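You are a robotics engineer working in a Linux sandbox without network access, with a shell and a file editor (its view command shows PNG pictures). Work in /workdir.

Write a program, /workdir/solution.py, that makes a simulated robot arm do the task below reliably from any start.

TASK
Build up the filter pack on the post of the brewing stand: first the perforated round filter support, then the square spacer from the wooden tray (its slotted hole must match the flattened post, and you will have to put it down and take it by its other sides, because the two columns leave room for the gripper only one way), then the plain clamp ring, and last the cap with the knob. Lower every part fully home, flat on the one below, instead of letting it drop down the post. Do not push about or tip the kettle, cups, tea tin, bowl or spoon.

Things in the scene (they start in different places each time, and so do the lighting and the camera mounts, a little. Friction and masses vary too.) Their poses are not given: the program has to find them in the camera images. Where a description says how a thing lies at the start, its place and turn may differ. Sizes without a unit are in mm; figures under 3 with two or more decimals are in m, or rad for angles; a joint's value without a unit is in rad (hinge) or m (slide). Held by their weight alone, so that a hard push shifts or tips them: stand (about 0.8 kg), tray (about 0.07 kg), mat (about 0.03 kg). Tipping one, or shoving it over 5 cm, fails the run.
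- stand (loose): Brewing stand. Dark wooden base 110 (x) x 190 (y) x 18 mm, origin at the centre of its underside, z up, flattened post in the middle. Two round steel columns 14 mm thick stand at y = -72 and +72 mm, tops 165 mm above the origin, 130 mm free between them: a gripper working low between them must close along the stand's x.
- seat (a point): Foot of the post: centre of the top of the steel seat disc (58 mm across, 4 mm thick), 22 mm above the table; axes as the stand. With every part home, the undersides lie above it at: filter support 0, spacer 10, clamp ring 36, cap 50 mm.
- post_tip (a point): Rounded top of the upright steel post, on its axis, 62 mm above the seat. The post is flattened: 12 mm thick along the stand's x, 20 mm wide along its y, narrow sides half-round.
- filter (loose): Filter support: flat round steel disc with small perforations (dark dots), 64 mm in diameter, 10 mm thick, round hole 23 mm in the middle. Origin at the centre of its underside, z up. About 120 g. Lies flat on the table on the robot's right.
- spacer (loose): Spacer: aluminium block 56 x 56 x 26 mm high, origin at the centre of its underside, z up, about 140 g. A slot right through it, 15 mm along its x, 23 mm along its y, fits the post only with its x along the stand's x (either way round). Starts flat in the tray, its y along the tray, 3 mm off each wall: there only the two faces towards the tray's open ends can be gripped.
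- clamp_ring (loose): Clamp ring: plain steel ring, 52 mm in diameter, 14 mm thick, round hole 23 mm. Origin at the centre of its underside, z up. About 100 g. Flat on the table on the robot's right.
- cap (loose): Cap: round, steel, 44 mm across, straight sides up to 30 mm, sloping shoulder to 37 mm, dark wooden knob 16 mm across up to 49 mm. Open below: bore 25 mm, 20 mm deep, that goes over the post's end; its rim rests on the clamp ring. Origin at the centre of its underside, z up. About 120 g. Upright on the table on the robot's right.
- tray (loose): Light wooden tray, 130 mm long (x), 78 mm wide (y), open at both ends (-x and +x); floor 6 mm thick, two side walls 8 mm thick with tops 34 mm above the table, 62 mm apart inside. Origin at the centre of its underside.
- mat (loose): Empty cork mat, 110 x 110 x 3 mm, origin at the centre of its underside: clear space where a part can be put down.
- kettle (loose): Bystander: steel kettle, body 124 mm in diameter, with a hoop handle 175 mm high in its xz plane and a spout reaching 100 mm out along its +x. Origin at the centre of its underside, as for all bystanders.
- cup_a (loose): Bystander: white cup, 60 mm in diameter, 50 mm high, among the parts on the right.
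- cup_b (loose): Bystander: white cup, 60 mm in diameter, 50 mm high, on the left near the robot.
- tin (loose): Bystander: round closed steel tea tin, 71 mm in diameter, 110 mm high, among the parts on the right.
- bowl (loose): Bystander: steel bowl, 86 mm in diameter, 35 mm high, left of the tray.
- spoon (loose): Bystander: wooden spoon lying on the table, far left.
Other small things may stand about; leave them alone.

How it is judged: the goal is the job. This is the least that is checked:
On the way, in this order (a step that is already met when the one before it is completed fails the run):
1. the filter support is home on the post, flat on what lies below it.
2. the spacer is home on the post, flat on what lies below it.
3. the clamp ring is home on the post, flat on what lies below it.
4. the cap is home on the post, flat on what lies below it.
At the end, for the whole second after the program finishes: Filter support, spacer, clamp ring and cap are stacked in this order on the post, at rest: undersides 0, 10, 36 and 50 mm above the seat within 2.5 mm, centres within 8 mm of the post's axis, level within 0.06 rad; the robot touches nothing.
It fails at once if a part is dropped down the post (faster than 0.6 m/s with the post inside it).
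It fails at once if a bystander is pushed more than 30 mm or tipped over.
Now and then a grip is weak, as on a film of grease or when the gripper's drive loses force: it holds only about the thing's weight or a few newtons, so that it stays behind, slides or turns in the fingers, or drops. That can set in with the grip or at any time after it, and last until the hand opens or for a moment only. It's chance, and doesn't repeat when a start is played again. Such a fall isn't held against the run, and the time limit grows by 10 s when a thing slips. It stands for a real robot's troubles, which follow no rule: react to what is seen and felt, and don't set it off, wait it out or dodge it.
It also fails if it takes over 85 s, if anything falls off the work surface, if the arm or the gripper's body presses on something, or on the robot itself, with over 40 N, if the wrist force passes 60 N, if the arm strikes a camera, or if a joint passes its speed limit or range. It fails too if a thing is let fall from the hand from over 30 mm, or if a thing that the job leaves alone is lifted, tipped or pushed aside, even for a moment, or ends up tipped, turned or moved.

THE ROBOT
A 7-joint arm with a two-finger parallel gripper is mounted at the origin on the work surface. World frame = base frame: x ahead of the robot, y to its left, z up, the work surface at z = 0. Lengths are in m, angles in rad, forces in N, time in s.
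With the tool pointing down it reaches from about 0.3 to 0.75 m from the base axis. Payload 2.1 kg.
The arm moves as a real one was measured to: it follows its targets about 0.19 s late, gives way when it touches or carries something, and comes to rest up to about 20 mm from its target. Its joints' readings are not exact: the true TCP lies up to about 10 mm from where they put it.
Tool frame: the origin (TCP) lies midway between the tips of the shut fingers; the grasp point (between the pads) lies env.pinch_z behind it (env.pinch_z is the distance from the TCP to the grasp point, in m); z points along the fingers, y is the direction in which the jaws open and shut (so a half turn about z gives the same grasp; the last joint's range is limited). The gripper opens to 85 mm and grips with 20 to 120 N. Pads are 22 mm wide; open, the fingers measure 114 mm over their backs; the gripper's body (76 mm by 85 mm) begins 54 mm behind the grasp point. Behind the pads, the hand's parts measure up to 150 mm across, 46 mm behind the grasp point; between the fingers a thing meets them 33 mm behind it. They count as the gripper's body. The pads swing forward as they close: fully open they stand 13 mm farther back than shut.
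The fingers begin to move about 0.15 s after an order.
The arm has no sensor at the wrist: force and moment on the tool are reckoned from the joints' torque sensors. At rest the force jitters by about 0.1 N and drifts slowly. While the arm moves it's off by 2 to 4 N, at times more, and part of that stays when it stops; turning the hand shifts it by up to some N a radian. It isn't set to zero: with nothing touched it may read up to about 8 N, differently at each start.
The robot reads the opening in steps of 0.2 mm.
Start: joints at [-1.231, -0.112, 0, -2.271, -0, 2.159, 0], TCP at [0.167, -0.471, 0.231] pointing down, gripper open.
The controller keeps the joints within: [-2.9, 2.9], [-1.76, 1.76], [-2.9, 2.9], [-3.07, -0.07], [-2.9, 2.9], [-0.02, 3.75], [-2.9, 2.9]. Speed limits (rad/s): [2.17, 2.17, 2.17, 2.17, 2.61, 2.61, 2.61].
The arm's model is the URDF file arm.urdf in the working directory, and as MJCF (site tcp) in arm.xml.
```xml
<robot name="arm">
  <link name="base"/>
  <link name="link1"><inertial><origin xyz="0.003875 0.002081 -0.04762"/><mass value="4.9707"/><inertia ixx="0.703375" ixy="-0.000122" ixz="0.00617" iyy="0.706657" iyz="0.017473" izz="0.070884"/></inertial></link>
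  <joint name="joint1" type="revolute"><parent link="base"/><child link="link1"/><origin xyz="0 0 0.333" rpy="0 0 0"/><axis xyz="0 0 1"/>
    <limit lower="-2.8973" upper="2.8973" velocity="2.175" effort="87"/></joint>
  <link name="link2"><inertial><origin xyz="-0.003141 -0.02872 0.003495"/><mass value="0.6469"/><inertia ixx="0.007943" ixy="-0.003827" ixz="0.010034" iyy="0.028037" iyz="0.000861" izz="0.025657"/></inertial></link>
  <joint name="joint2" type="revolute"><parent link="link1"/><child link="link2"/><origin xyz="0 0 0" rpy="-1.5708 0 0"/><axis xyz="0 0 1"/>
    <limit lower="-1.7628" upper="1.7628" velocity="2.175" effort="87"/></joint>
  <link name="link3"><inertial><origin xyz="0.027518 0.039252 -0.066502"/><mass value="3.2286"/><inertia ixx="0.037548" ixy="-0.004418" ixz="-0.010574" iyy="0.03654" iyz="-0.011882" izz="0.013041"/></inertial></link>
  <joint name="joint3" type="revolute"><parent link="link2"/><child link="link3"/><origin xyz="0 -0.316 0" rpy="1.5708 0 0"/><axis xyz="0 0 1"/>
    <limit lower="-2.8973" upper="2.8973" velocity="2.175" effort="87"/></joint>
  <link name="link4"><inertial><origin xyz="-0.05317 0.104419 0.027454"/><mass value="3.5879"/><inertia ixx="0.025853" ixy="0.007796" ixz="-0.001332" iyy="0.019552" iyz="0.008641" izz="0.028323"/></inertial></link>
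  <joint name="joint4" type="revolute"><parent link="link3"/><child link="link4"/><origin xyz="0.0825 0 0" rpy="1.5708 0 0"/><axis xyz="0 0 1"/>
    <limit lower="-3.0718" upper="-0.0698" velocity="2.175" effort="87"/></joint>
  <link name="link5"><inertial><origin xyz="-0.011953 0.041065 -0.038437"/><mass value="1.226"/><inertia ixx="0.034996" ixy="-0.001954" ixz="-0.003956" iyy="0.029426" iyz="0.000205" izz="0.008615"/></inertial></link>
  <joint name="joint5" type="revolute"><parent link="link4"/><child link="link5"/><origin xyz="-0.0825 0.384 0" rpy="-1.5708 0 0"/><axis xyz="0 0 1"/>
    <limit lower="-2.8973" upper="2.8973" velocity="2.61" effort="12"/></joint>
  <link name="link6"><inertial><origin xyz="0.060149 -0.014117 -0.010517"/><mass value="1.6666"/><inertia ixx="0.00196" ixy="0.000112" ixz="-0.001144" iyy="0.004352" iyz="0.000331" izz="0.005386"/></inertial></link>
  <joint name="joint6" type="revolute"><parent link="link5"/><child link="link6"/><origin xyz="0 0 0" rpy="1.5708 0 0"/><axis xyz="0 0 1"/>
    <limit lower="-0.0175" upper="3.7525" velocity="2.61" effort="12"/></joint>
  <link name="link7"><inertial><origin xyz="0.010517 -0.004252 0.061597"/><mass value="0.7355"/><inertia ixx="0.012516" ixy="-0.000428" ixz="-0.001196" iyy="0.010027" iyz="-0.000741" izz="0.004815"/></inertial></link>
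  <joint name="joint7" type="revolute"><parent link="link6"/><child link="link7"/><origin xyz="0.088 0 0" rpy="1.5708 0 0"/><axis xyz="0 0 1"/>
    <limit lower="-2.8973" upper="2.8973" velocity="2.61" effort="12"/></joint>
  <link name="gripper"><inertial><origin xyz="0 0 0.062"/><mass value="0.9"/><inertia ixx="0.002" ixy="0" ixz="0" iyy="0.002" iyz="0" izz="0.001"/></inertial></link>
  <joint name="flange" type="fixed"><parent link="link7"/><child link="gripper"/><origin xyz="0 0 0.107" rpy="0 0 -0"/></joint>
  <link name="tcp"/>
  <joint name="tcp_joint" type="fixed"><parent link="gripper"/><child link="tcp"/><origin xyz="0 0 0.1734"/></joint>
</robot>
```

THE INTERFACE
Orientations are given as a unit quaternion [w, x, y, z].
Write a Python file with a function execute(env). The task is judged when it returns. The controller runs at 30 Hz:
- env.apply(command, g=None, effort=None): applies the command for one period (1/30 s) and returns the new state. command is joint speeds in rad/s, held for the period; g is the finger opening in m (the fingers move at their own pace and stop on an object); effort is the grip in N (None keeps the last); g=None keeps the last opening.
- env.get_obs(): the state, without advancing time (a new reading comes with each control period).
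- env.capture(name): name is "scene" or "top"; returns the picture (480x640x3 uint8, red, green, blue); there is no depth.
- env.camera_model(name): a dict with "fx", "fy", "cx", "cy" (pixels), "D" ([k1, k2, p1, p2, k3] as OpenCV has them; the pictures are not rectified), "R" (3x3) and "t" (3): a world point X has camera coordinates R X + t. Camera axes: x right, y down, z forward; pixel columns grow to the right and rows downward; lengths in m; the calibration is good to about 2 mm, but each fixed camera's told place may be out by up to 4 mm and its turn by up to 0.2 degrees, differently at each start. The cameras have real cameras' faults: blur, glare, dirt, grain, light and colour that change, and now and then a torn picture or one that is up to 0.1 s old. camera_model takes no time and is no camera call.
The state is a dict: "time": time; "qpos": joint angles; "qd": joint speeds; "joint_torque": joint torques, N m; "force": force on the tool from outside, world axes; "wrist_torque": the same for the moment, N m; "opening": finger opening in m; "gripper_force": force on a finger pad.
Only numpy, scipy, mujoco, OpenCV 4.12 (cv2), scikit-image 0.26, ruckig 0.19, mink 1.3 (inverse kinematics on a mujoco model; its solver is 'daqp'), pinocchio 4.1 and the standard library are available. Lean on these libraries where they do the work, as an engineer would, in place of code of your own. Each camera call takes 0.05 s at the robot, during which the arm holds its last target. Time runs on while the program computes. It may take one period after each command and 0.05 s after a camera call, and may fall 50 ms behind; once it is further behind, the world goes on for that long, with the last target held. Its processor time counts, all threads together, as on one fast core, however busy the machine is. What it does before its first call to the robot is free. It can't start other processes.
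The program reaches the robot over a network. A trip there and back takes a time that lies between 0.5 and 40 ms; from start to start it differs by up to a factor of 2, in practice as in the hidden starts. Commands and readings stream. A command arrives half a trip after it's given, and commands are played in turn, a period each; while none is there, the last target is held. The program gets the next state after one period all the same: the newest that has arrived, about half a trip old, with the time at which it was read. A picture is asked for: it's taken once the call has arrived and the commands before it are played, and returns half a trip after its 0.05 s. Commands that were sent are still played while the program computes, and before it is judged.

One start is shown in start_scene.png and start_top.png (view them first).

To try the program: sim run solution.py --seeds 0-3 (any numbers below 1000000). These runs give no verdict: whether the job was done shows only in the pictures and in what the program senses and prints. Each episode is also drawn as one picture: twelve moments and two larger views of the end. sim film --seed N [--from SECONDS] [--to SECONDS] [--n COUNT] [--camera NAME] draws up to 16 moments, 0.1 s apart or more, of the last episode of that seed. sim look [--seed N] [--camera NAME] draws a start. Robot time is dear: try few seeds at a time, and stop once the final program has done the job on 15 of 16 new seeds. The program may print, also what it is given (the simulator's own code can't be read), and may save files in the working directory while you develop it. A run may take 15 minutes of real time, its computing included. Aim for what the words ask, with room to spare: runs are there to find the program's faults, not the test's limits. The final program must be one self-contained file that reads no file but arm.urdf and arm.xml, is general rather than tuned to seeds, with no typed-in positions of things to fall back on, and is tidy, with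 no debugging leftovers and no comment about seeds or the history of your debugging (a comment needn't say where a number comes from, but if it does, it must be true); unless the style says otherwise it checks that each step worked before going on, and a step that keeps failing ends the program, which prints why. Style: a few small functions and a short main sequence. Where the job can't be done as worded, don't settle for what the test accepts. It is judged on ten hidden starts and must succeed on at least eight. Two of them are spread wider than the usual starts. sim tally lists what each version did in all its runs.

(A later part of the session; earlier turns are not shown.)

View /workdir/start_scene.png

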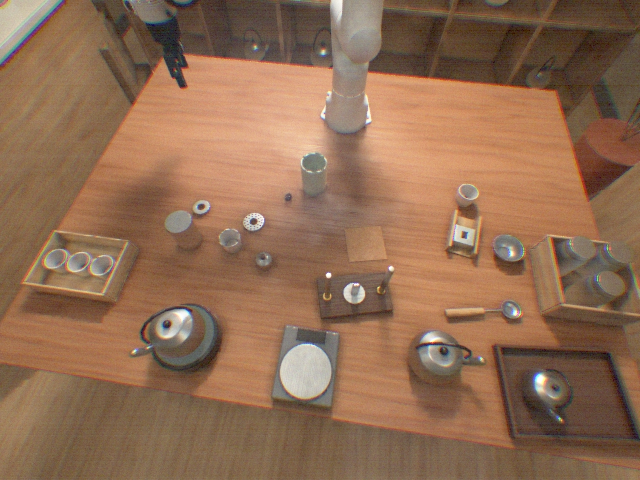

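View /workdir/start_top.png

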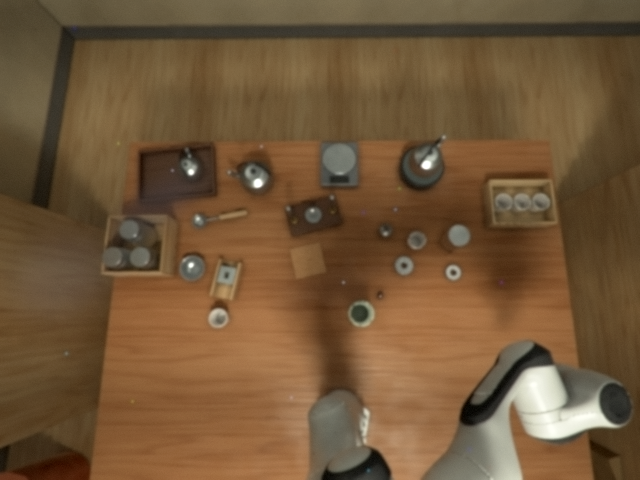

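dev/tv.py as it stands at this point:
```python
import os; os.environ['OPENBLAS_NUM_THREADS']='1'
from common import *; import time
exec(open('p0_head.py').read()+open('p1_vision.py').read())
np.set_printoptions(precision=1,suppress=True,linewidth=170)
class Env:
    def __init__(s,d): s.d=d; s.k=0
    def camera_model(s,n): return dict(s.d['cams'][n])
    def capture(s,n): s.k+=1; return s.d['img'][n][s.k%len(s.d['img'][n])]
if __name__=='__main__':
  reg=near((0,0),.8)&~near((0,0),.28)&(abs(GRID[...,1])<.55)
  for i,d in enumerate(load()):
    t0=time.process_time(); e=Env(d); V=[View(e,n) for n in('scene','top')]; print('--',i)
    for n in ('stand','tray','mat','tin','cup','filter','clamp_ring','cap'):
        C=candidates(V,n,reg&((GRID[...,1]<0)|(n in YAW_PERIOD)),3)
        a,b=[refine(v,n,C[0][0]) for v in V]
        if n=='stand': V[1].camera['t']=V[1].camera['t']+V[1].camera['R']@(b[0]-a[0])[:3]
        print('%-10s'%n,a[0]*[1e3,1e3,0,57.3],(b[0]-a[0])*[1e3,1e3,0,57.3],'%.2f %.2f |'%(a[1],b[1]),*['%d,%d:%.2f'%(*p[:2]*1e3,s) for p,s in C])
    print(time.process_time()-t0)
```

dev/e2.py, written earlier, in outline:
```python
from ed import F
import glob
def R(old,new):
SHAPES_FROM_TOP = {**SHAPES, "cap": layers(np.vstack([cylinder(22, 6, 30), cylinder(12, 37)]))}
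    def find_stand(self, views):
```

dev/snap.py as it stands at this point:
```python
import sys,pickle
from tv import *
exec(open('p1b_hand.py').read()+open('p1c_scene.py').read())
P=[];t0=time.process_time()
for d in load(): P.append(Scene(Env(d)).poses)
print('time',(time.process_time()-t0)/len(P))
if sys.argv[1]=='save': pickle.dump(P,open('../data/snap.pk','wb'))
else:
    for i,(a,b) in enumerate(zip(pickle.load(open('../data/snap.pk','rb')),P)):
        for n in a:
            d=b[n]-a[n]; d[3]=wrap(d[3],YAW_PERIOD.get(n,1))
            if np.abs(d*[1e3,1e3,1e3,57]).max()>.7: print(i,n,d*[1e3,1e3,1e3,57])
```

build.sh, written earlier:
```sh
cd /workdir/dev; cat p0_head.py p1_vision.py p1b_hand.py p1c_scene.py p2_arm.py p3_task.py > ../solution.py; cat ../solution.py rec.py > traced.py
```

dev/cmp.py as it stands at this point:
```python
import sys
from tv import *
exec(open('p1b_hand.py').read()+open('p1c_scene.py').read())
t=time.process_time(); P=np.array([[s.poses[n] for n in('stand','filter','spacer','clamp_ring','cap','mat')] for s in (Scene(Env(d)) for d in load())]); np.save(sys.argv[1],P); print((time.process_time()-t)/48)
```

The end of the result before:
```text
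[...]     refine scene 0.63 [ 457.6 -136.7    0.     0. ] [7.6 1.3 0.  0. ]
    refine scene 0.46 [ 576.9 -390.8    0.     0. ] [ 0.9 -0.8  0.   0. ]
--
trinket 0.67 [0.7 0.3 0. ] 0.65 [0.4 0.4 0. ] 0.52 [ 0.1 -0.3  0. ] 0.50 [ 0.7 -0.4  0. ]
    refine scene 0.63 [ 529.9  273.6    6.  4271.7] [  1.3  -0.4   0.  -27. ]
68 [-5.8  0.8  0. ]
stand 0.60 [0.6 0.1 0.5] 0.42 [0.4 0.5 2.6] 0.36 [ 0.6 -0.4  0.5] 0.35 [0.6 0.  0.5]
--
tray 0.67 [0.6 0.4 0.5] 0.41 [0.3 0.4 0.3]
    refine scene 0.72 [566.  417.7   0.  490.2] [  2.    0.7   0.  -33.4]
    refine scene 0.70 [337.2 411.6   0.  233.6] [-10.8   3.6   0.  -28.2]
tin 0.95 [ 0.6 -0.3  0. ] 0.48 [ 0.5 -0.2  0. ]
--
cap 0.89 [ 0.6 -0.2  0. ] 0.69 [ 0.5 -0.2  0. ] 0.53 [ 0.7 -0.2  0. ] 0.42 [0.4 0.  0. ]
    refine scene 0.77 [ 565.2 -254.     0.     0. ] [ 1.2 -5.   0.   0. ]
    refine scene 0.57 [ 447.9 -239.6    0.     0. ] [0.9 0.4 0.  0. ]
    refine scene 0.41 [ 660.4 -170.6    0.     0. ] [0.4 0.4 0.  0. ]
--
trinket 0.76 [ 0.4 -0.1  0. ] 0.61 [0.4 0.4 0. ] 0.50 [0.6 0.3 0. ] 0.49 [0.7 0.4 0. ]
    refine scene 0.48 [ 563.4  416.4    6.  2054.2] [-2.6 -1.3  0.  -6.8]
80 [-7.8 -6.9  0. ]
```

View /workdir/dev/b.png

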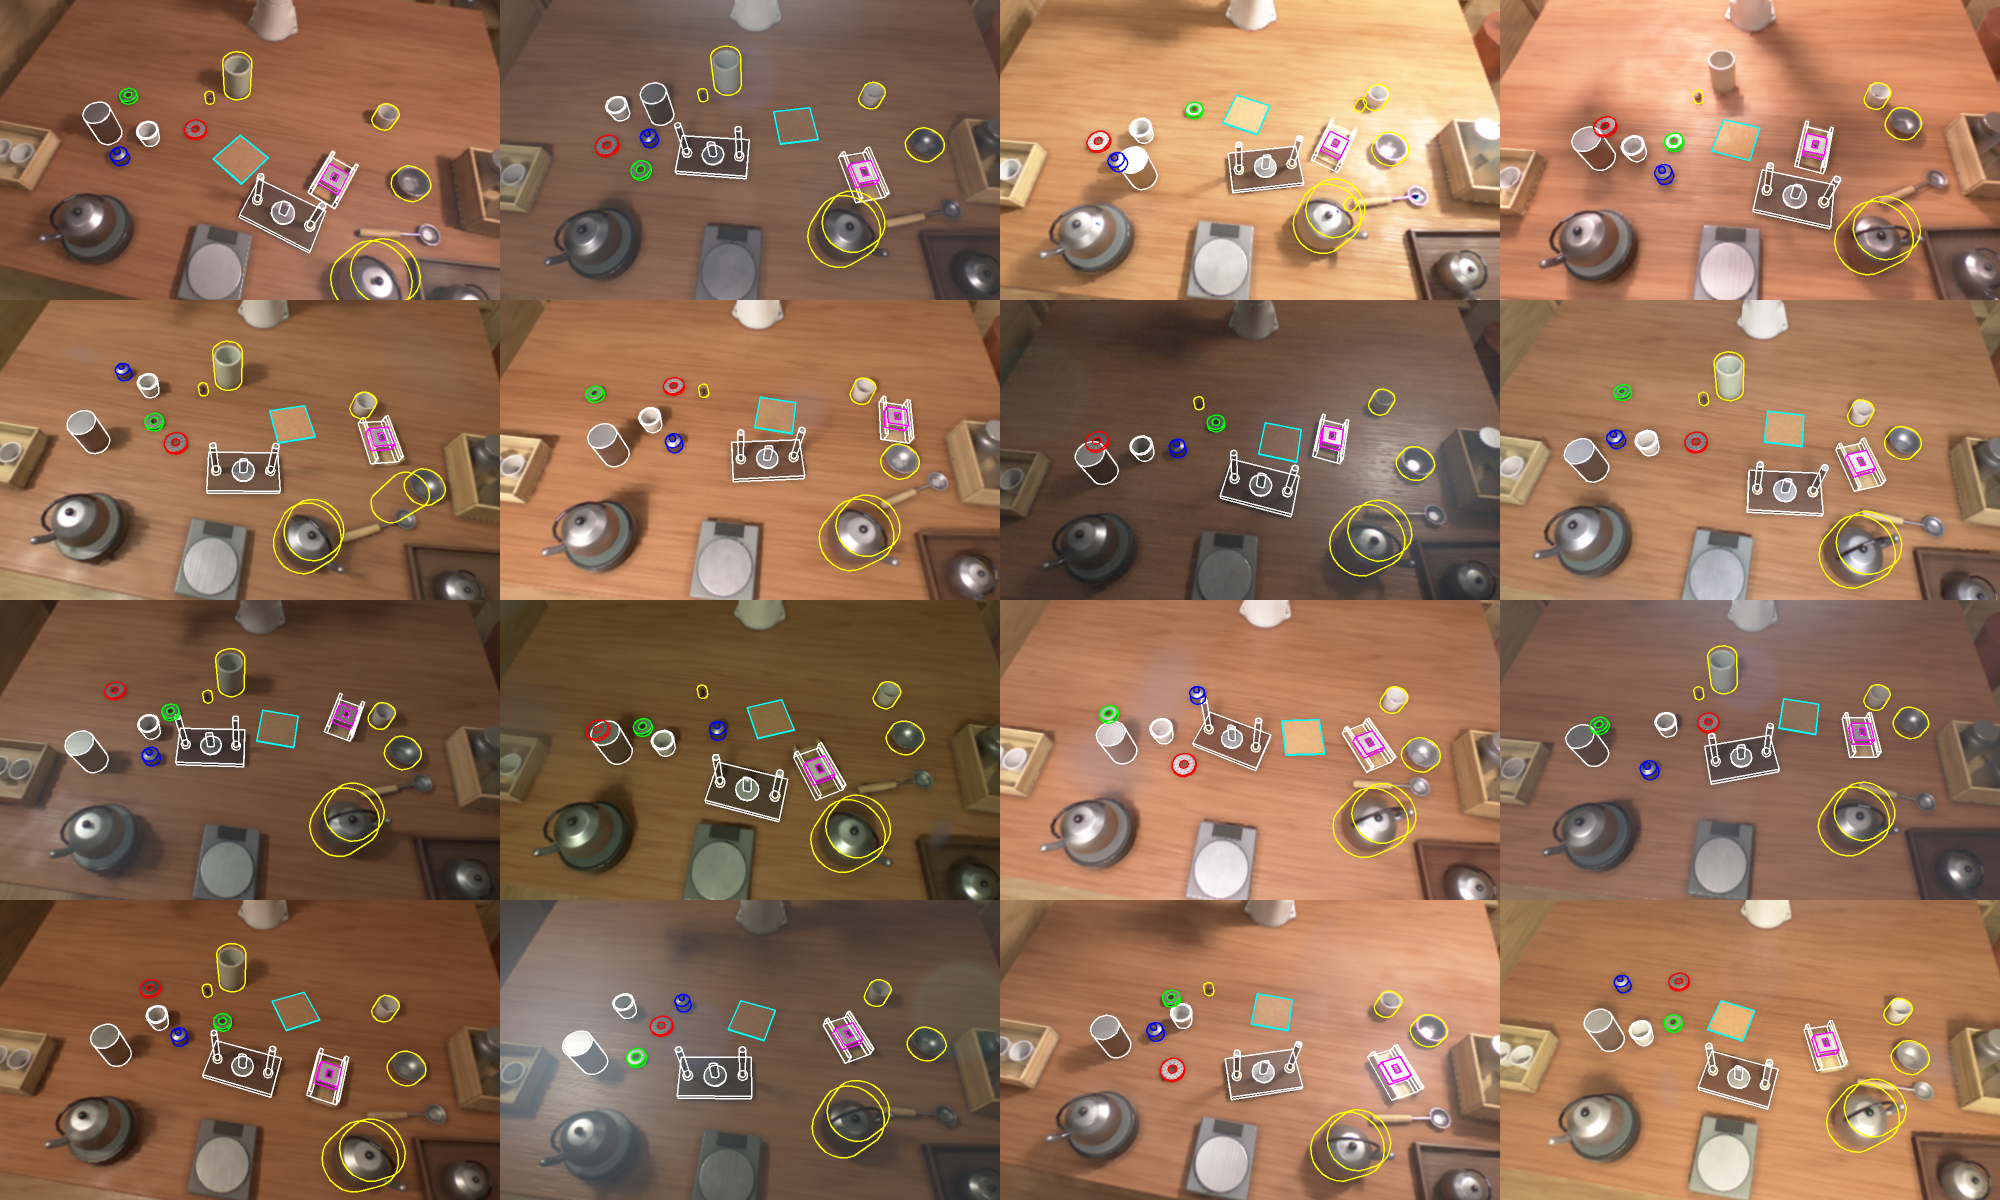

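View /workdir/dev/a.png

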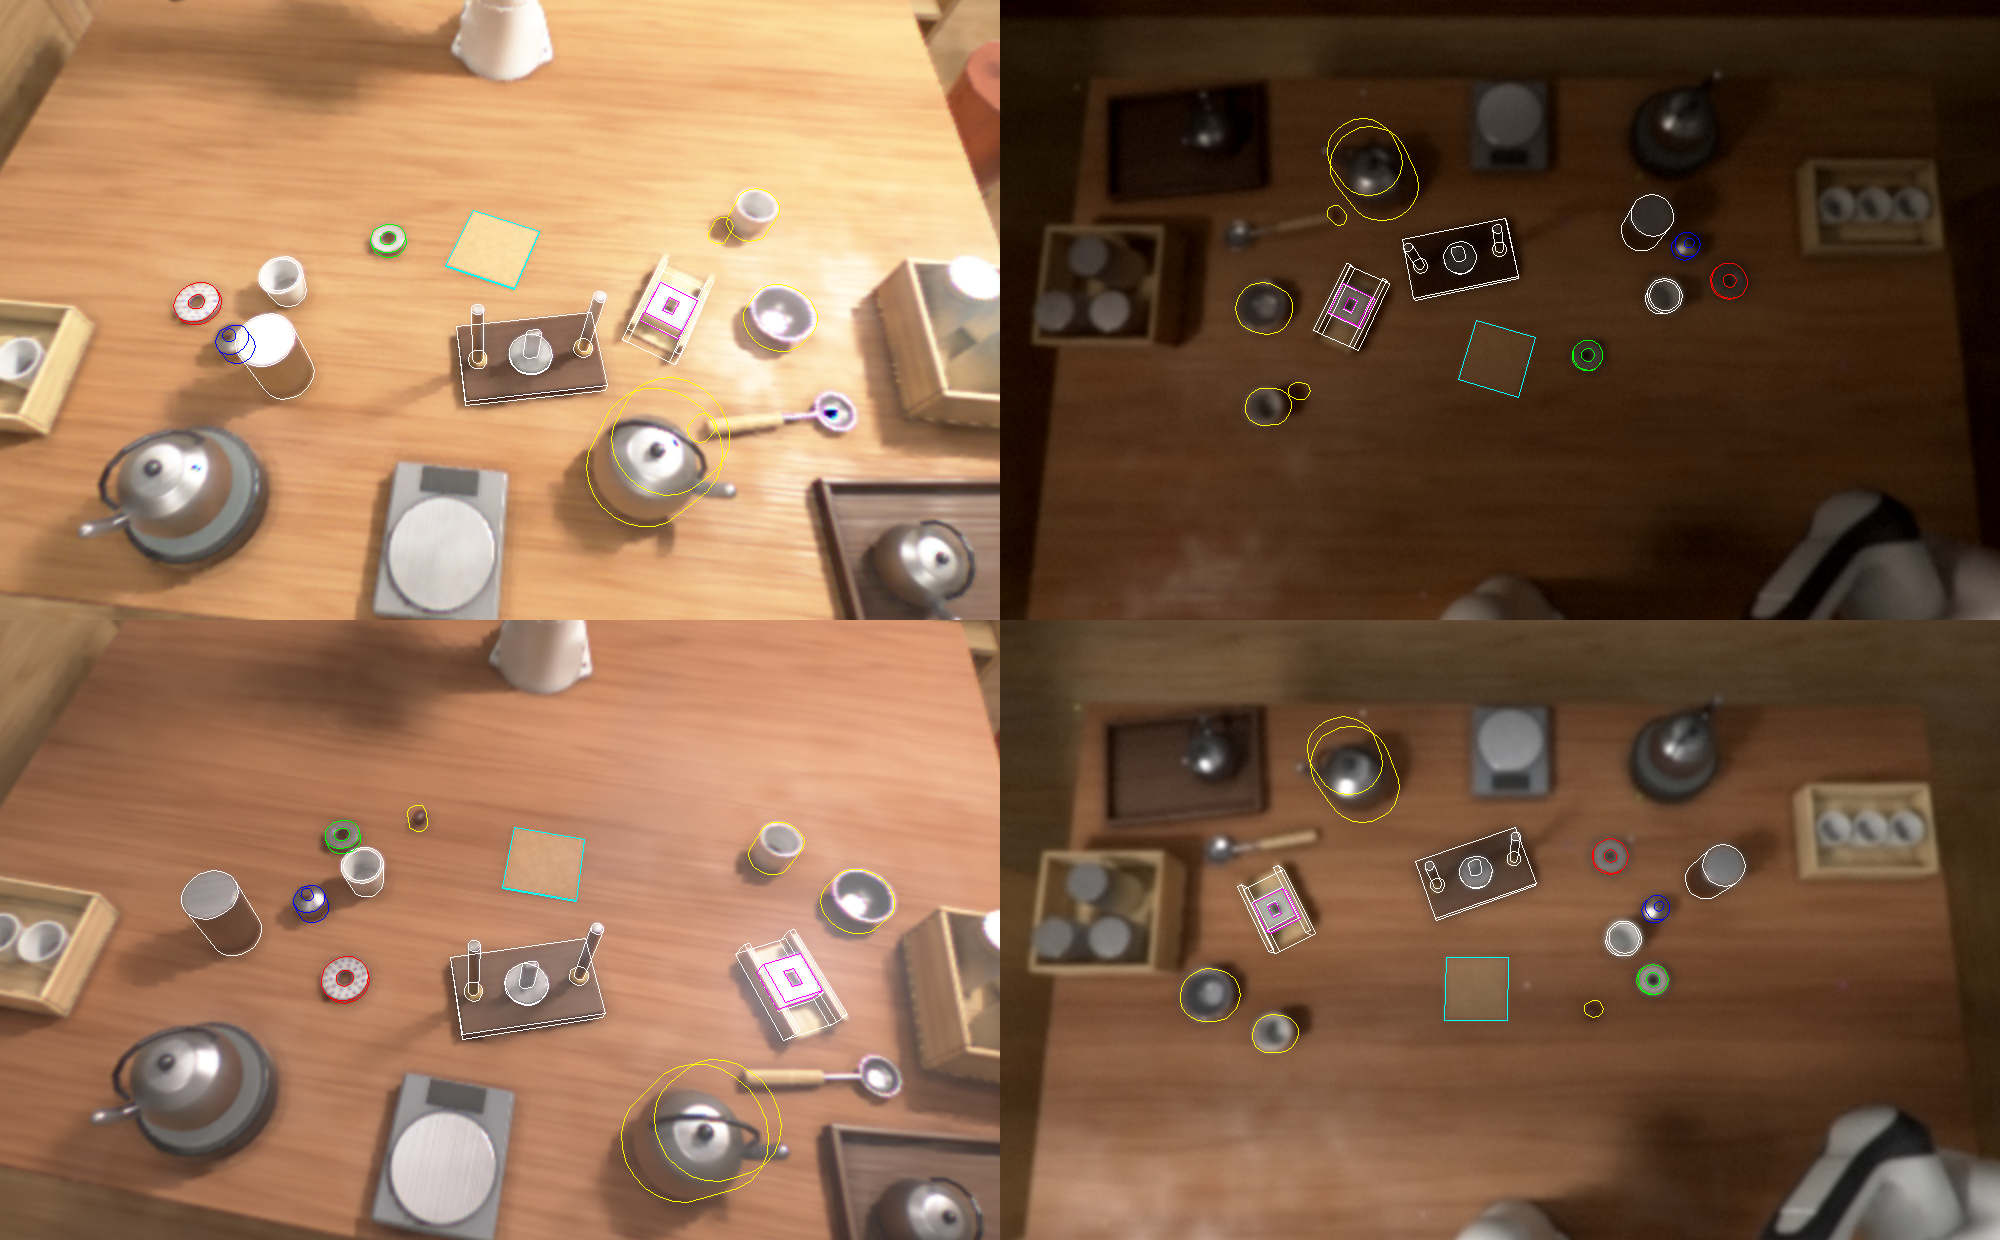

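```bash
cd /workdir/dev; cat > t9.py <<'EOF'
from tv import *
exec(open('p1b_hand.py').read()+open('p1c_scene.py').read())
g=TEMPLATES['tin'][0]
C=dict(g=[g],gy=[g,(YELLOW,100,[(cylinder(38,0),1)])],gyl=[g,(YELLOW,100,[(cylinder(38,0),1)]),(LIGHT,110,[(cylinder(38,0),1),(cylinder(30,0),0)])],gl=[g,(LIGHT,110,[(cylinder(38,0),1),(cylinder(30,0),0)])]); R={}
_n=Scene.note
def note(self,views,t,region,*a,**k):
    if t=='tin':
        for c in C:
            TEMPLATES['x']=C[c]; R.setdefault(c,[]).extend((s,np.hypot(p[0]-.32,p[1]+.08)<.06,i) for s,p in search(views,'x',region,self.all_but(),count=2))
    _n(self,views,t,region,*a,**k)
Scene.note=note
for i,d in enumerate(load()): Scene(Env(d))
np.set_printoptions(precision=2)
for c,r in R.items():
    r=np.array(r); t=np.sort(r[r[:,1]>0,0]); print(c,'at beaker place',t[t>.35],'\n   elsewhere',np.sort(r[r[:,1]==0,0])[-6:])
EOF
python t9.py
```

```text
g at beaker place [0.5  0.54 0.7  0.73 0.75 0.75 0.75 0.75 0.75 0.75 0.76 0.76 0.77 0.77 0.78 0.78 0.78 0.78 0.78 0.78 0.78 0.79 0.79 0.79 0.79 0.79 0.8  0.8  0.8  0.8  0.8  0.81 0.81
 0.82 0.82 0.82 0.82 0.82 0.83 0.83 0.83 0.83 0.84 0.84] 
   elsewhere [0.59 0.6  0.61 0.65 0.7  0.73]
gy at beaker place [0.35 0.38 0.51 0.71 0.71 0.75 0.75 0.76 0.76 0.78 0.78 0.78 0.78 0.78 0.78 0.78 0.78 0.78 0.79 0.79 0.79 0.79 0.79 0.8  0.8  0.81 0.81 0.81 0.81 0.81 0.81 0.81 0.81
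 0.81 0.81 0.81 0.82 0.82 0.82 0.82 0.83 0.83 0.83 0.84 0.84] 
   elsewhere [0.49 0.5  0.52 0.54 0.57 0.63]
gyl at beaker place [0.48 0.67 0.68 0.68 0.69 0.7  0.7  0.71 0.71 0.71 0.71 0.72 0.72 0.72 0.72 0.72 0.73 0.73 0.73 0.73 0.73 0.73 0.73 0.74 0.75 0.75 0.75 0.75 0.75 0.76 0.76 0.76 0.76
 0.76 0.76 0.76 0.77 0.77 0.77 0.77 0.78 0.78 0.79] 
   elsewhere [0.32 0.34 0.34 0.36 0.38 0.4 ]
gl at beaker place [0.48 0.61 0.63 0.65 0.66 0.66 0.66 0.67 0.67 0.67 0.68 0.68 0.68 0.68 0.69 0.69 0.69 0.69 0.7  0.71 0.71 0.71 0.71 0.72 0.72 0.72 0.72 0.73 0.73 0.73 0.73 0.73 0.74
 0.74 0.74 0.75 0.75 0.75 0.76 0.76 0.76 0.77 0.78] 
   elsewhere [0.31 0.31 0.33 0.34 0.35 0.36]
```

```bash
cd /workdir/dev; cat > e4.py <<'EOF'
from e2 import R
R('''    "bowl": [(GREY, 33''','''    "beaker": [(GREY, 110, [(cylinder(35.5, 0), 1)]), (LIGHT, 110, [(cylinder(38, 0), 1), (cylinder(30, 0), 0)])],
    "bowl": [(GREY, 33''')
R('self.note(views, "tin", REACH & self.clear_by(0.065), 0.68,','self.note(views, "beaker", REACH & self.clear_by(0.065), 0.43,')
EOF
python e4.py; python snap.py cmp; cd ..; sh dev/build.sh; awk 'length>120' solution.py; md5sum solution.py; sim run solution.py --seeds 400-407
```

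```text
time 2.5102186872682926
48 stand [ 383.9 -325.5    0.    70.4]
48 cap [5.3 3.1 0.  0. ]
49 cap [  2.6 -10.9   0.    0. ]
d0131ce6ff1d5e99adfbad1fff5c1cd4  solution.py
seed 400: ran (59.5 s, 3.08 s of it while the program computed)
  peaks (forces smoothed over 0.04 s; joint_speed as a share of its limit): {'wrist_N': 13.33, 'joint_speed': 0.69}
  printed:
    filter is home at 16.6 s
    spacer is home at 35.7 s
    clamp_ring is home at 47.0 s
    cap is home at 58.1 s
seed 401: ran (59.9 s, 2.83 s of it while the program computed)
  peaks (forces smoothed over 0.04 s; joint_speed as a share of its limit): {'wrist_N': 15.64, 'joint_speed': 0.69}
  printed:
    filter is home at 17.8 s
    spacer is home at 37.8 s
    clamp_ring is home at 48.3 s
    cap is home at 58.5 s
seed 402: ran (60.06 s, 3.01 s of it while the program computed)
  peaks (forces smoothed over 0.04 s; joint_speed as a share of its limit): {'wrist_N': 17.01, 'joint_speed': 0.69}
  printed:
    filter is home at 18.2 s
    spacer is home at 36.7 s
    clamp_ring is home at 48.4 s
    cap is home at 58.7 s
seed 403: ran (60.11 s, 3.07 s of it while the program computed)
  peaks (forces smoothed over 0.04 s; joint_speed as a share of its limit): {'wrist_N': 16.13, 'joint_speed': 0.69}
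  printed:
    filter is home at 17.4 s
    spacer is home at 36.9 s
    clamp_ring is home at 48.6 s
    cap is home at 58.7 s
seed 404: ran (59.08 s, 3.0 s of it while the program computed)
  peaks (forces smoothed over 0.04 s; joint_speed as a share of its limit): {'wrist_N': 12.96, 'joint_speed': 0.7}
  printed:
    filter is home at 16.9 s
    spacer is home at 36.6 s
    clamp_ring is home at 47.8 s
    cap is home at 57.7 s
seed 405: ran (59.64 s, 2.92 s of it while the program computed)
  peaks (forces smoothed over 0.04 s; joint_speed as a share of its limit): {'wrist_N': 16.56, 'joint_speed': 0.69}
  printed:
    filter is home at 17.6 s
    spacer is home at 36.2 s
    clamp_ring is home at 47.5 s
    cap is home at 58.2 s
seed 406: ran (60.53 s, 2.93 s of it while the program computed)
  peaks (forces smoothed over 0.04 s; joint_speed as a share of its limit): {'wrist_N': 13.6, 'joint_speed': 0.69}
  printed:
    filter is home at 17.1 s
    spacer is home at 37.4 s
    clamp_ring is home at 48.7 s
    cap is home at 59.1 s
seed 407: ran (60.52 s, 2.89 s of it while the program computed)
  peaks (forces smoothed over 0.04 s; joint_speed as a share of its limit): {'wrist_N': 14.06, 'joint_speed': 0.69}
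  printed:
    filter is home at 17.3 s
    spacer is home at 36.6 s
    clamp_ring is home at 49.0 s
    cap is home at 59.1 s
seed 400 drawn, picture: /workdir/pics/film_143_400.png
seed 401 drawn, picture: /workdir/pics/film_143_401.png
seed 402 drawn, picture: /workdir/pics/film_143_402.png
seed 403 drawn, picture: /workdir/pics/film_143_403.png
seed 404 drawn, picture: /workdir/pics/film_143_404.png
seed 405 drawn, picture: /workdir/pics/film_143_405.png
seed 406 drawn, picture: /workdir/pics/film_143_406.png
seed 407 drawn, picture: /workdir/pics/film_143_407.png
8 run
```

```bash
cd /workdir; sim run solution.py --seeds 408-415 | grep -v drawn; sim tally | tail -6; python - <<'EOF'
import cv2,glob,numpy as np
for k,name in((400,'a'),(408,'b')):
    T=[]
    for s in range(k,k+8):
        im=cv2.imread(sorted(glob.glob('pics/film_*_%d.png'%s))[-1])[675+150:675+370,600+130:600+470]
        im=cv2.resize(im,None,fx=1.9,fy=1.9,interpolation=cv2.INTER_CUBIC); cv2.putText(im,str(s),(5,25),0,.8,(0,255,255),2); T.append(im)
    T.append(0*im); cv2.imwrite('dev/%s.png'%name,np.vstack([np.hstack(T[i:i+3]) for i in(0,3,6)]))
EOF
```

View /workdir/dev/a.png

View /workdir/dev/b.png

```text
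seed 408: ran (59.75 s, 2.95 s of it while the program computed)
  peaks (forces smoothed over 0.04 s; joint_speed as a share of its limit): {'wrist_N': 15.33, 'joint_speed': 0.69}
  printed:
    filter is home at 18.4 s
    spacer is home at 37.3 s
    clamp_ring is home at 48.1 s
    cap is home at 58.4 s
seed 409: ran (63.02 s, 2.88 s of it while the program computed)
  peaks (forces smoothed over 0.04 s; joint_speed as a share of its limit): {'wrist_N': 15.98, 'joint_speed': 0.69}
  printed:
    filter is home at 17.0 s
    spacer is home at 38.9 s
    clamp_ring is home at 51.2 s
    cap is home at 61.6 s
seed 410: ran (62.47 s, 2.82 s of it while the program computed)
  peaks (forces smoothed over 0.04 s; joint_speed as a share of its limit): {'wrist_N': 16.43, 'joint_speed': 0.69}
  printed:
    filter is home at 18.5 s
    spacer is home at 37.8 s
    clamp_ring is home at 49.8 s
    cap is home at 61.1 s
seed 411: ran (59.44 s, 3.02 s of it while the program computed)
  peaks (forces smoothed over 0.04 s; joint_speed as a share of its limit): {'wrist_N': 11.8, 'joint_speed': 0.69}
  printed:
    filter is home at 17.5 s
    spacer is home at 36.8 s
    clamp_ring is home at 47.9 s
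    cap is home at 58.0 s
seed 412: ran (64.97 s, 2.89 s of it while the program computed)
  peaks (forces smoothed over 0.04 s; joint_speed as a share of its limit): {'wrist_N': 12.17, 'joint_speed': 0.71}
  printed:
    filter is home at 17.7 s
    spacer is home at 39.5 s
    clamp_ring is home at 53.2 s
    cap is home at 63.5 s
seed 413: ran (61.68 s, 2.79 s of it while the program computed)
  peaks (forces smoothed over 0.04 s; joint_speed as a share of its limit): {'wrist_N': 13.57, 'joint_speed': 0.69}
  printed:
    filter is home at 16.2 s
    spacer is home at 36.7 s
    clamp_ring is home at 48.3 s
    cap is home at 60.3 s
seed 414: ran (60.29 s, 2.8 s of it while the program computed)
  peaks (forces smoothed over 0.04 s; joint_speed as a share of its limit): {'wrist_N': 12.13, 'joint_speed': 0.69}
  printed:
    filter is home at 17.3 s
    spacer is home at 37.5 s
    clamp_ring is home at 47.6 s
    cap is home at 58.9 s
seed 415: ran (61.0 s, 2.86 s of it while the program computed)
  peaks (forces smoothed over 0.04 s; joint_speed as a share of its limit): {'wrist_N': 15.35, 'joint_speed': 0.69}
  printed:
    filter is home at 17.4 s
    spacer is home at 37.1 s
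    clamp_ring is home at 47.6 s
    cap is home at 59.6 s
8 run
version 12, dev/injected.py: 4 runs, on seeds 100-102,104; peak wrist force 13 N, highest fall 29 mm, largest shift of a thing to be left alone 14 mm
version 13, dev/traced.py: 4 runs, on seeds 105,108-110; peak wrist force 16 N, highest fall 0 mm, largest shift of a thing to be left alone 1 mm
version 14, solution.py: 16 runs, on seeds 200-215; peak wrist force 18 N, highest fall 1 mm, largest shift of a thing to be left alone 352 mm
version 15, dev/grab.py: 34 runs, on seeds 209,212,300-331; peak wrist force 0 N, highest fall 0 mm, largest shift of a thing to be left alone 0 mm
version 16, dev/traced.py: 2 runs, on seeds 209,212; peak wrist force 13 N, highest fall 0 mm, largest shift of a thing to be left alone 1 mm
version 17, solution.py as it stands: 16 runs, on seeds 400-415; peak wrist force 17 N, highest fall 0 mm, largest shift of a thing to be left alone 2 mm
```

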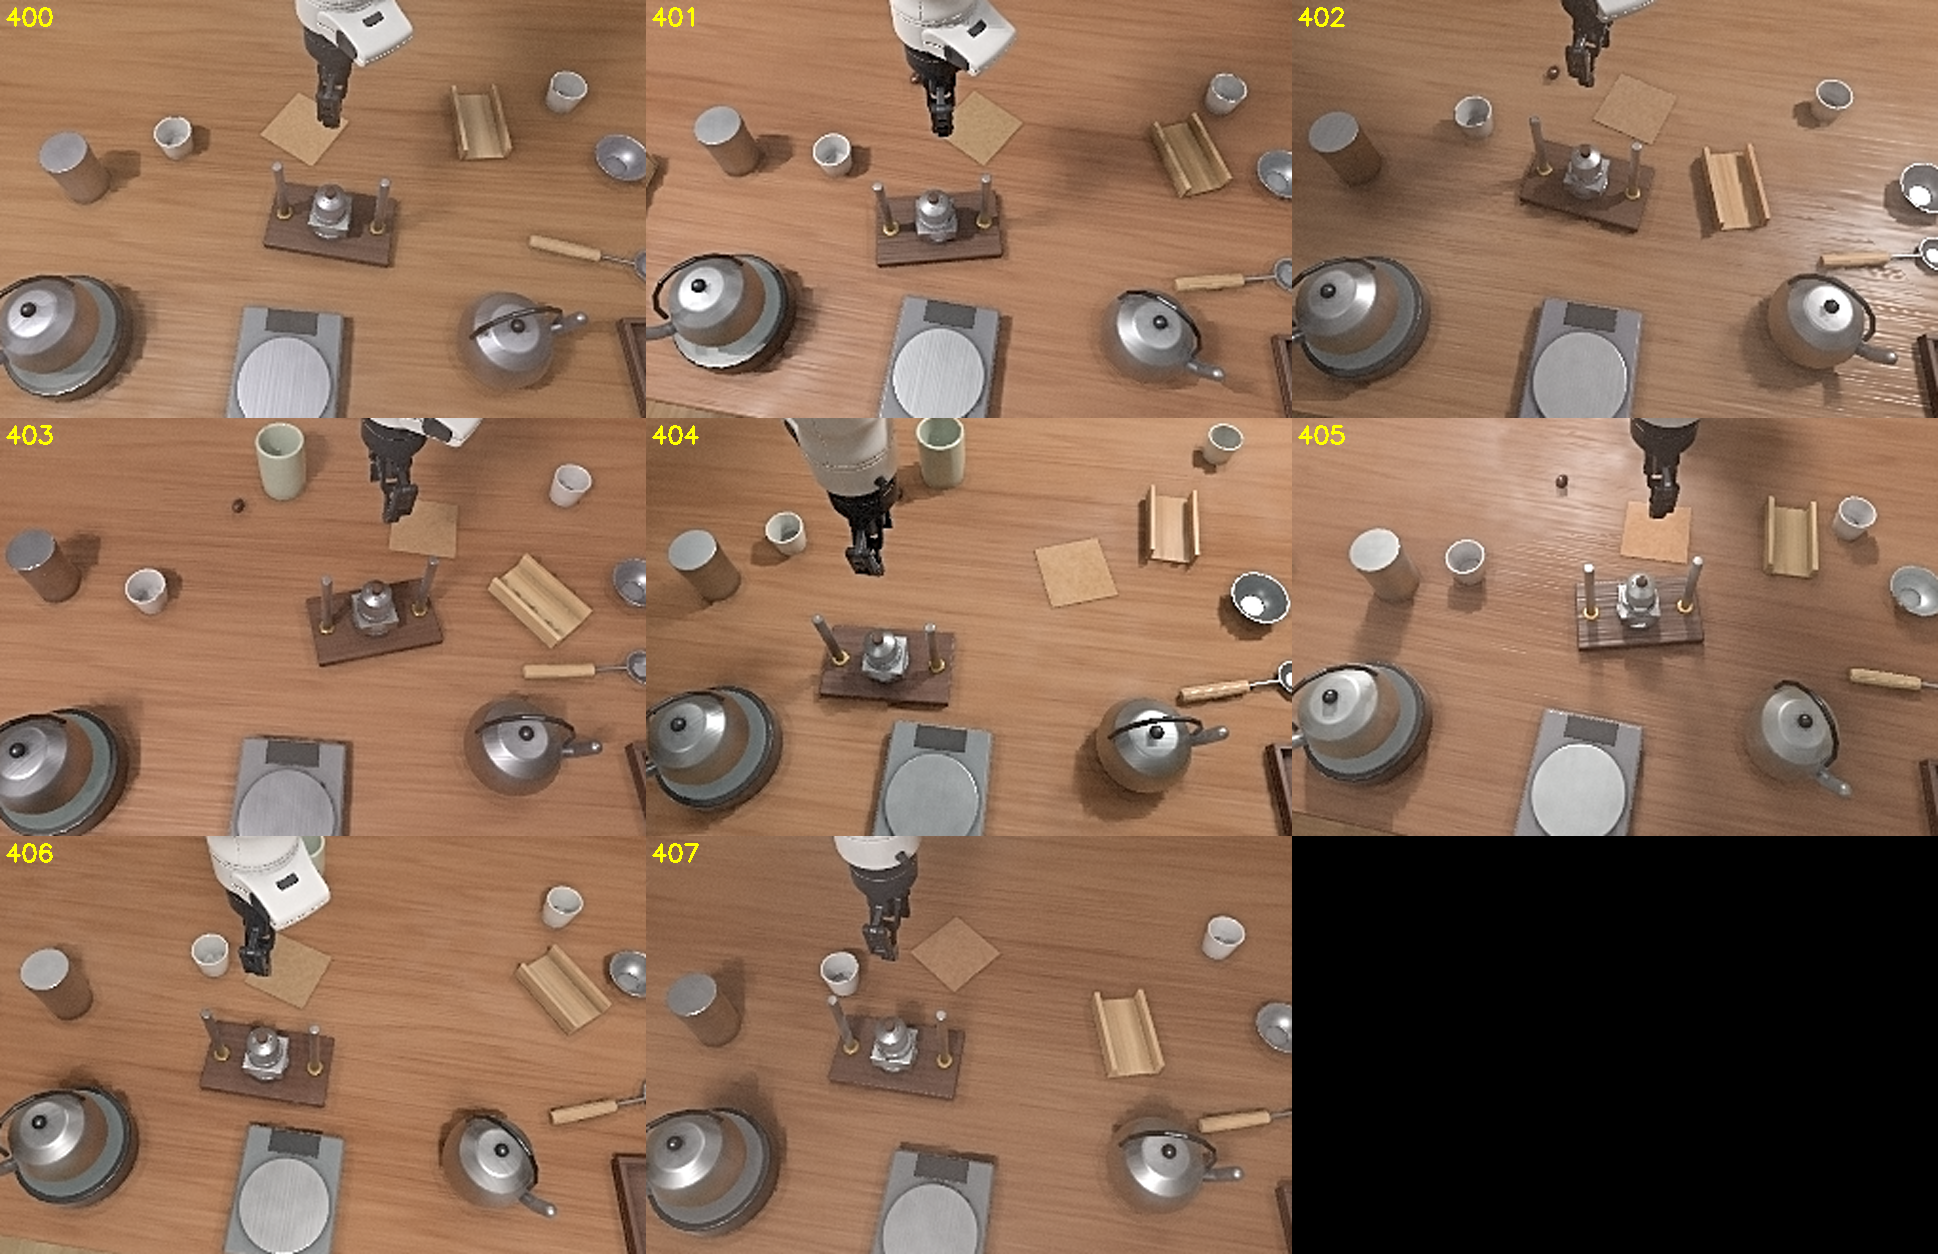

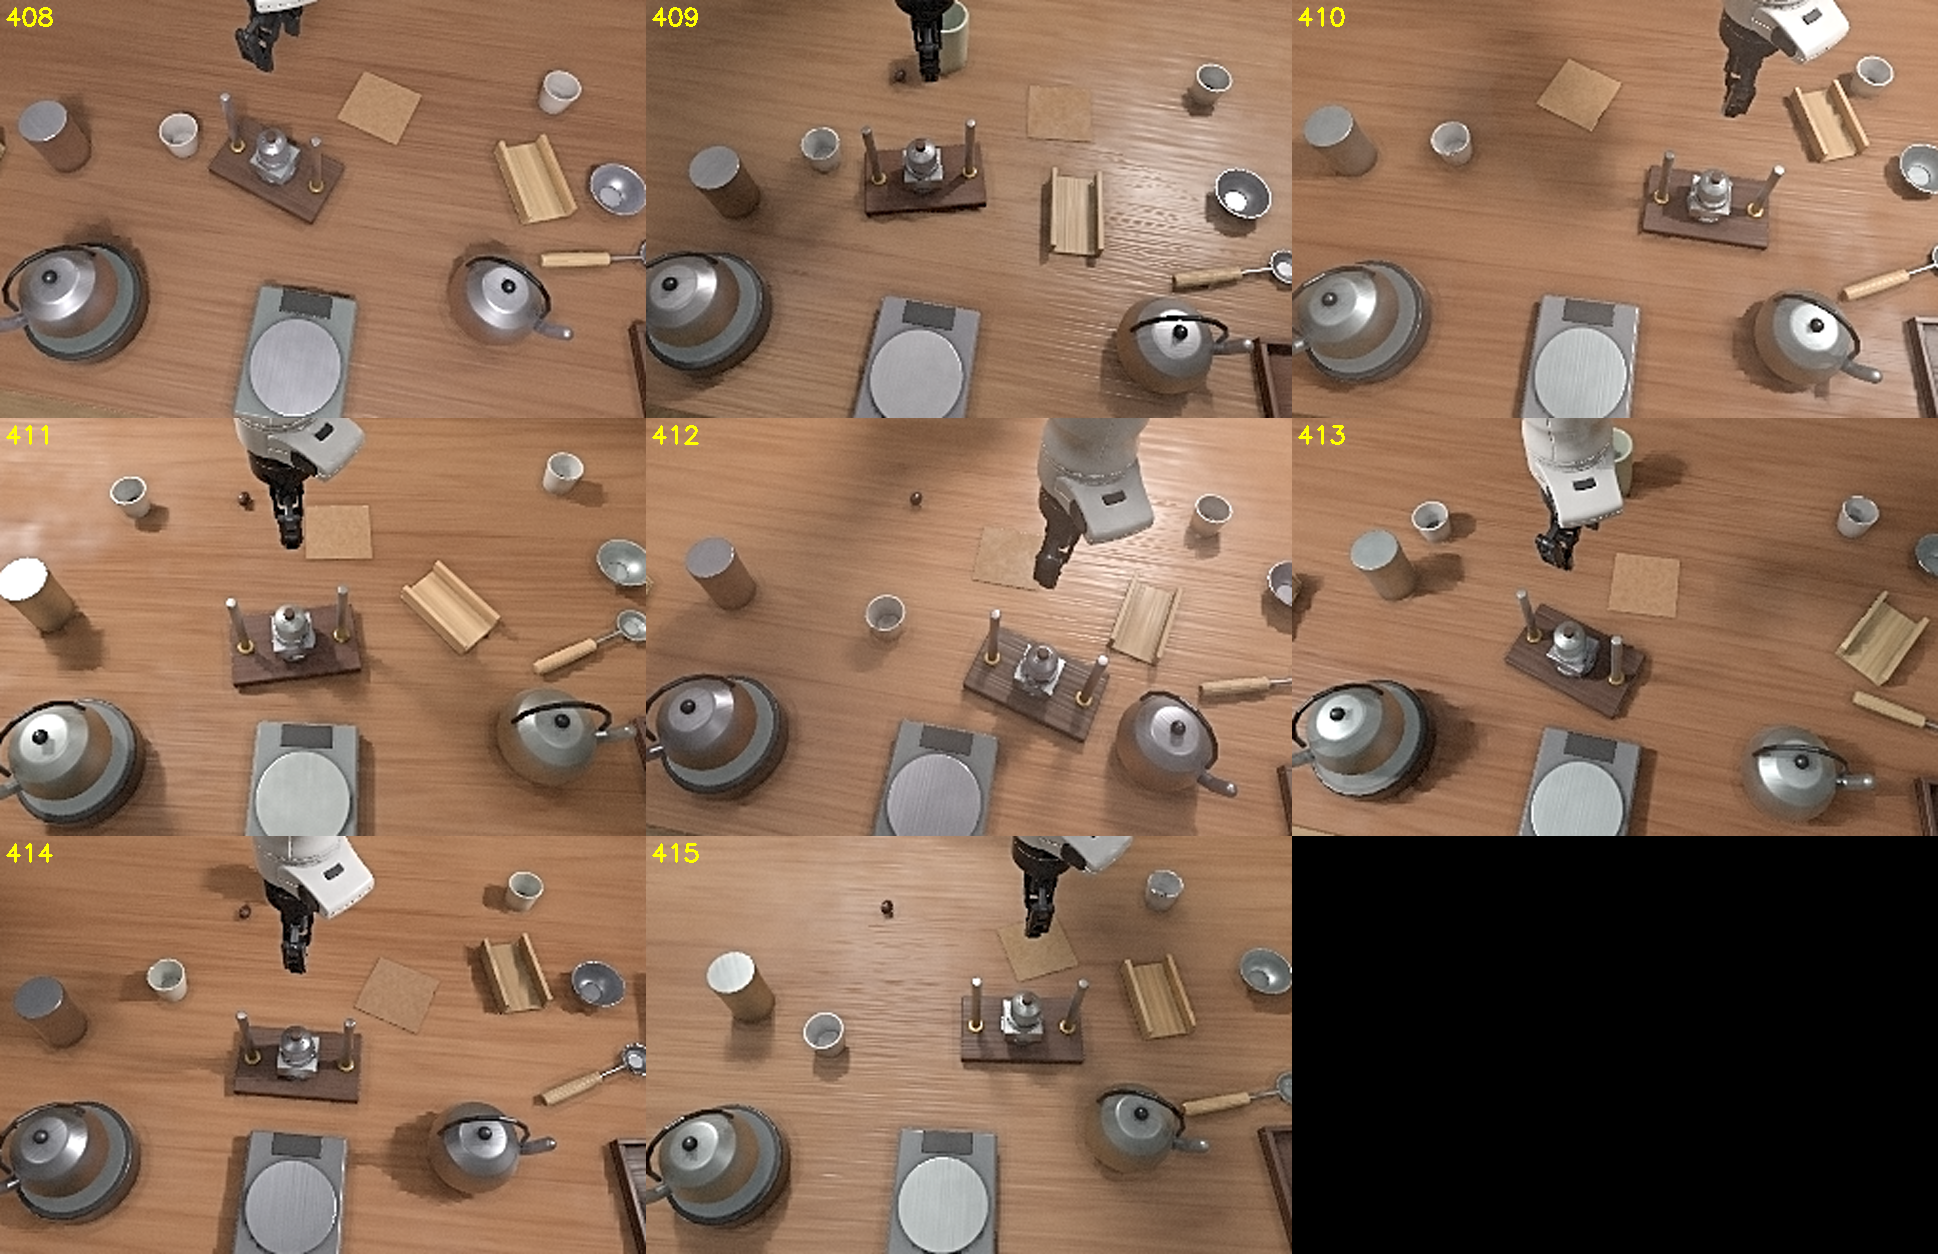

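```bash
cd /workdir; python - <<'EOF'
import pickle, numpy as np, types, solution as S
L=pickle.load(open('data/r1269214.pkl','rb')); V=L['views']
class E:
    def camera_model(s,n): return L['cams'][n]
    def capture(s,n): return s.im[n]
S.FRINGE['scene']=0
e=E(); e.im={v[1]:v[2] for v in V[:2]}; sc=S.Scene(e)
e.im={'scene':min((v for v in V if v[1]=='scene'),key=lambda v:abs(v[0]['time']-49.3))[2]}
for n in list(S.PARTS)[:3]: sc.poses.pop(n); sc.accept(n,S.View(e,'scene'),[])
e.im={v[1]:v[2] for v in V[-2:]}
p=sc.poses['stand']+(-.08,0,.2,0); arm=types.SimpleNamespace(pose=p,goal=p,move=lambda*a:0,hold=lambda*a:0)
S.recover(arm,sc,'cap',p,True); print(sc.stack)
EOF
md5sum solution.py; wc -l solution.py; grep -n -i -E 'seed|debug|open\(|pickle' solution.py; sed -n '/^def recover/,$p' solution.py
```

```text
['filter', 'spacer', 'clamp_ring', 'cap']
d0131ce6ff1d5e99adfbad1fff5c1cd4  solution.py
1000 solution.py
def recover(arm, scene, name, park, felt_home):
    """Get the arm out of the cameras' way and find the part."""
    last_seen, arm.holding = arm.pose, 0.0
    arm.move(raised(arm.goal, ABOVE_ALL), park)
    arm.hold(0.2)
    scene.find_again(name, last_seen, felt_home)


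def fit_part(arm, scene, name, park):
    """Get one part home, by way of the mat whenever it is not held right for the post."""
    for _ in range(ATTEMPTS):
        felt_home = False
        try:
            grip, fits = choose_grip(arm, scene, name)
            approach(arm, scene, name, grip)
            flat = straddle(arm, scene, name, grip[3])
            underside = close(arm, scene, name)
            felt_home = fits and flat and thread(arm, scene, name, underside)
            if felt_home:
                return inspect(arm, scene, name)
            put_on_mat(arm, scene, name, underside)
            if fits or not flat:
                raise StepFailed("the part would not go home as it was held")
        except StepFailed as trouble:
            print(f"{name}: {trouble}; looking again")
            recover(arm, scene, name, park, felt_home)
            if name in scene.stack:
                return
    raise StepFailed(f"the {name} is not home after {ATTEMPTS} grips")


def execute(env):
    arm = Arm(env)
    park = arm.goal
    try:
        scene = Scene(env)
        calibrate(arm, scene)
        for name in PARTS:
            fit_part(arm, scene, name, park)
            print(f"{name} is home at {arm.state['time']:.1f} s")
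    except StepFailed as trouble:
        print(f"Stopping: {trouble}")
```

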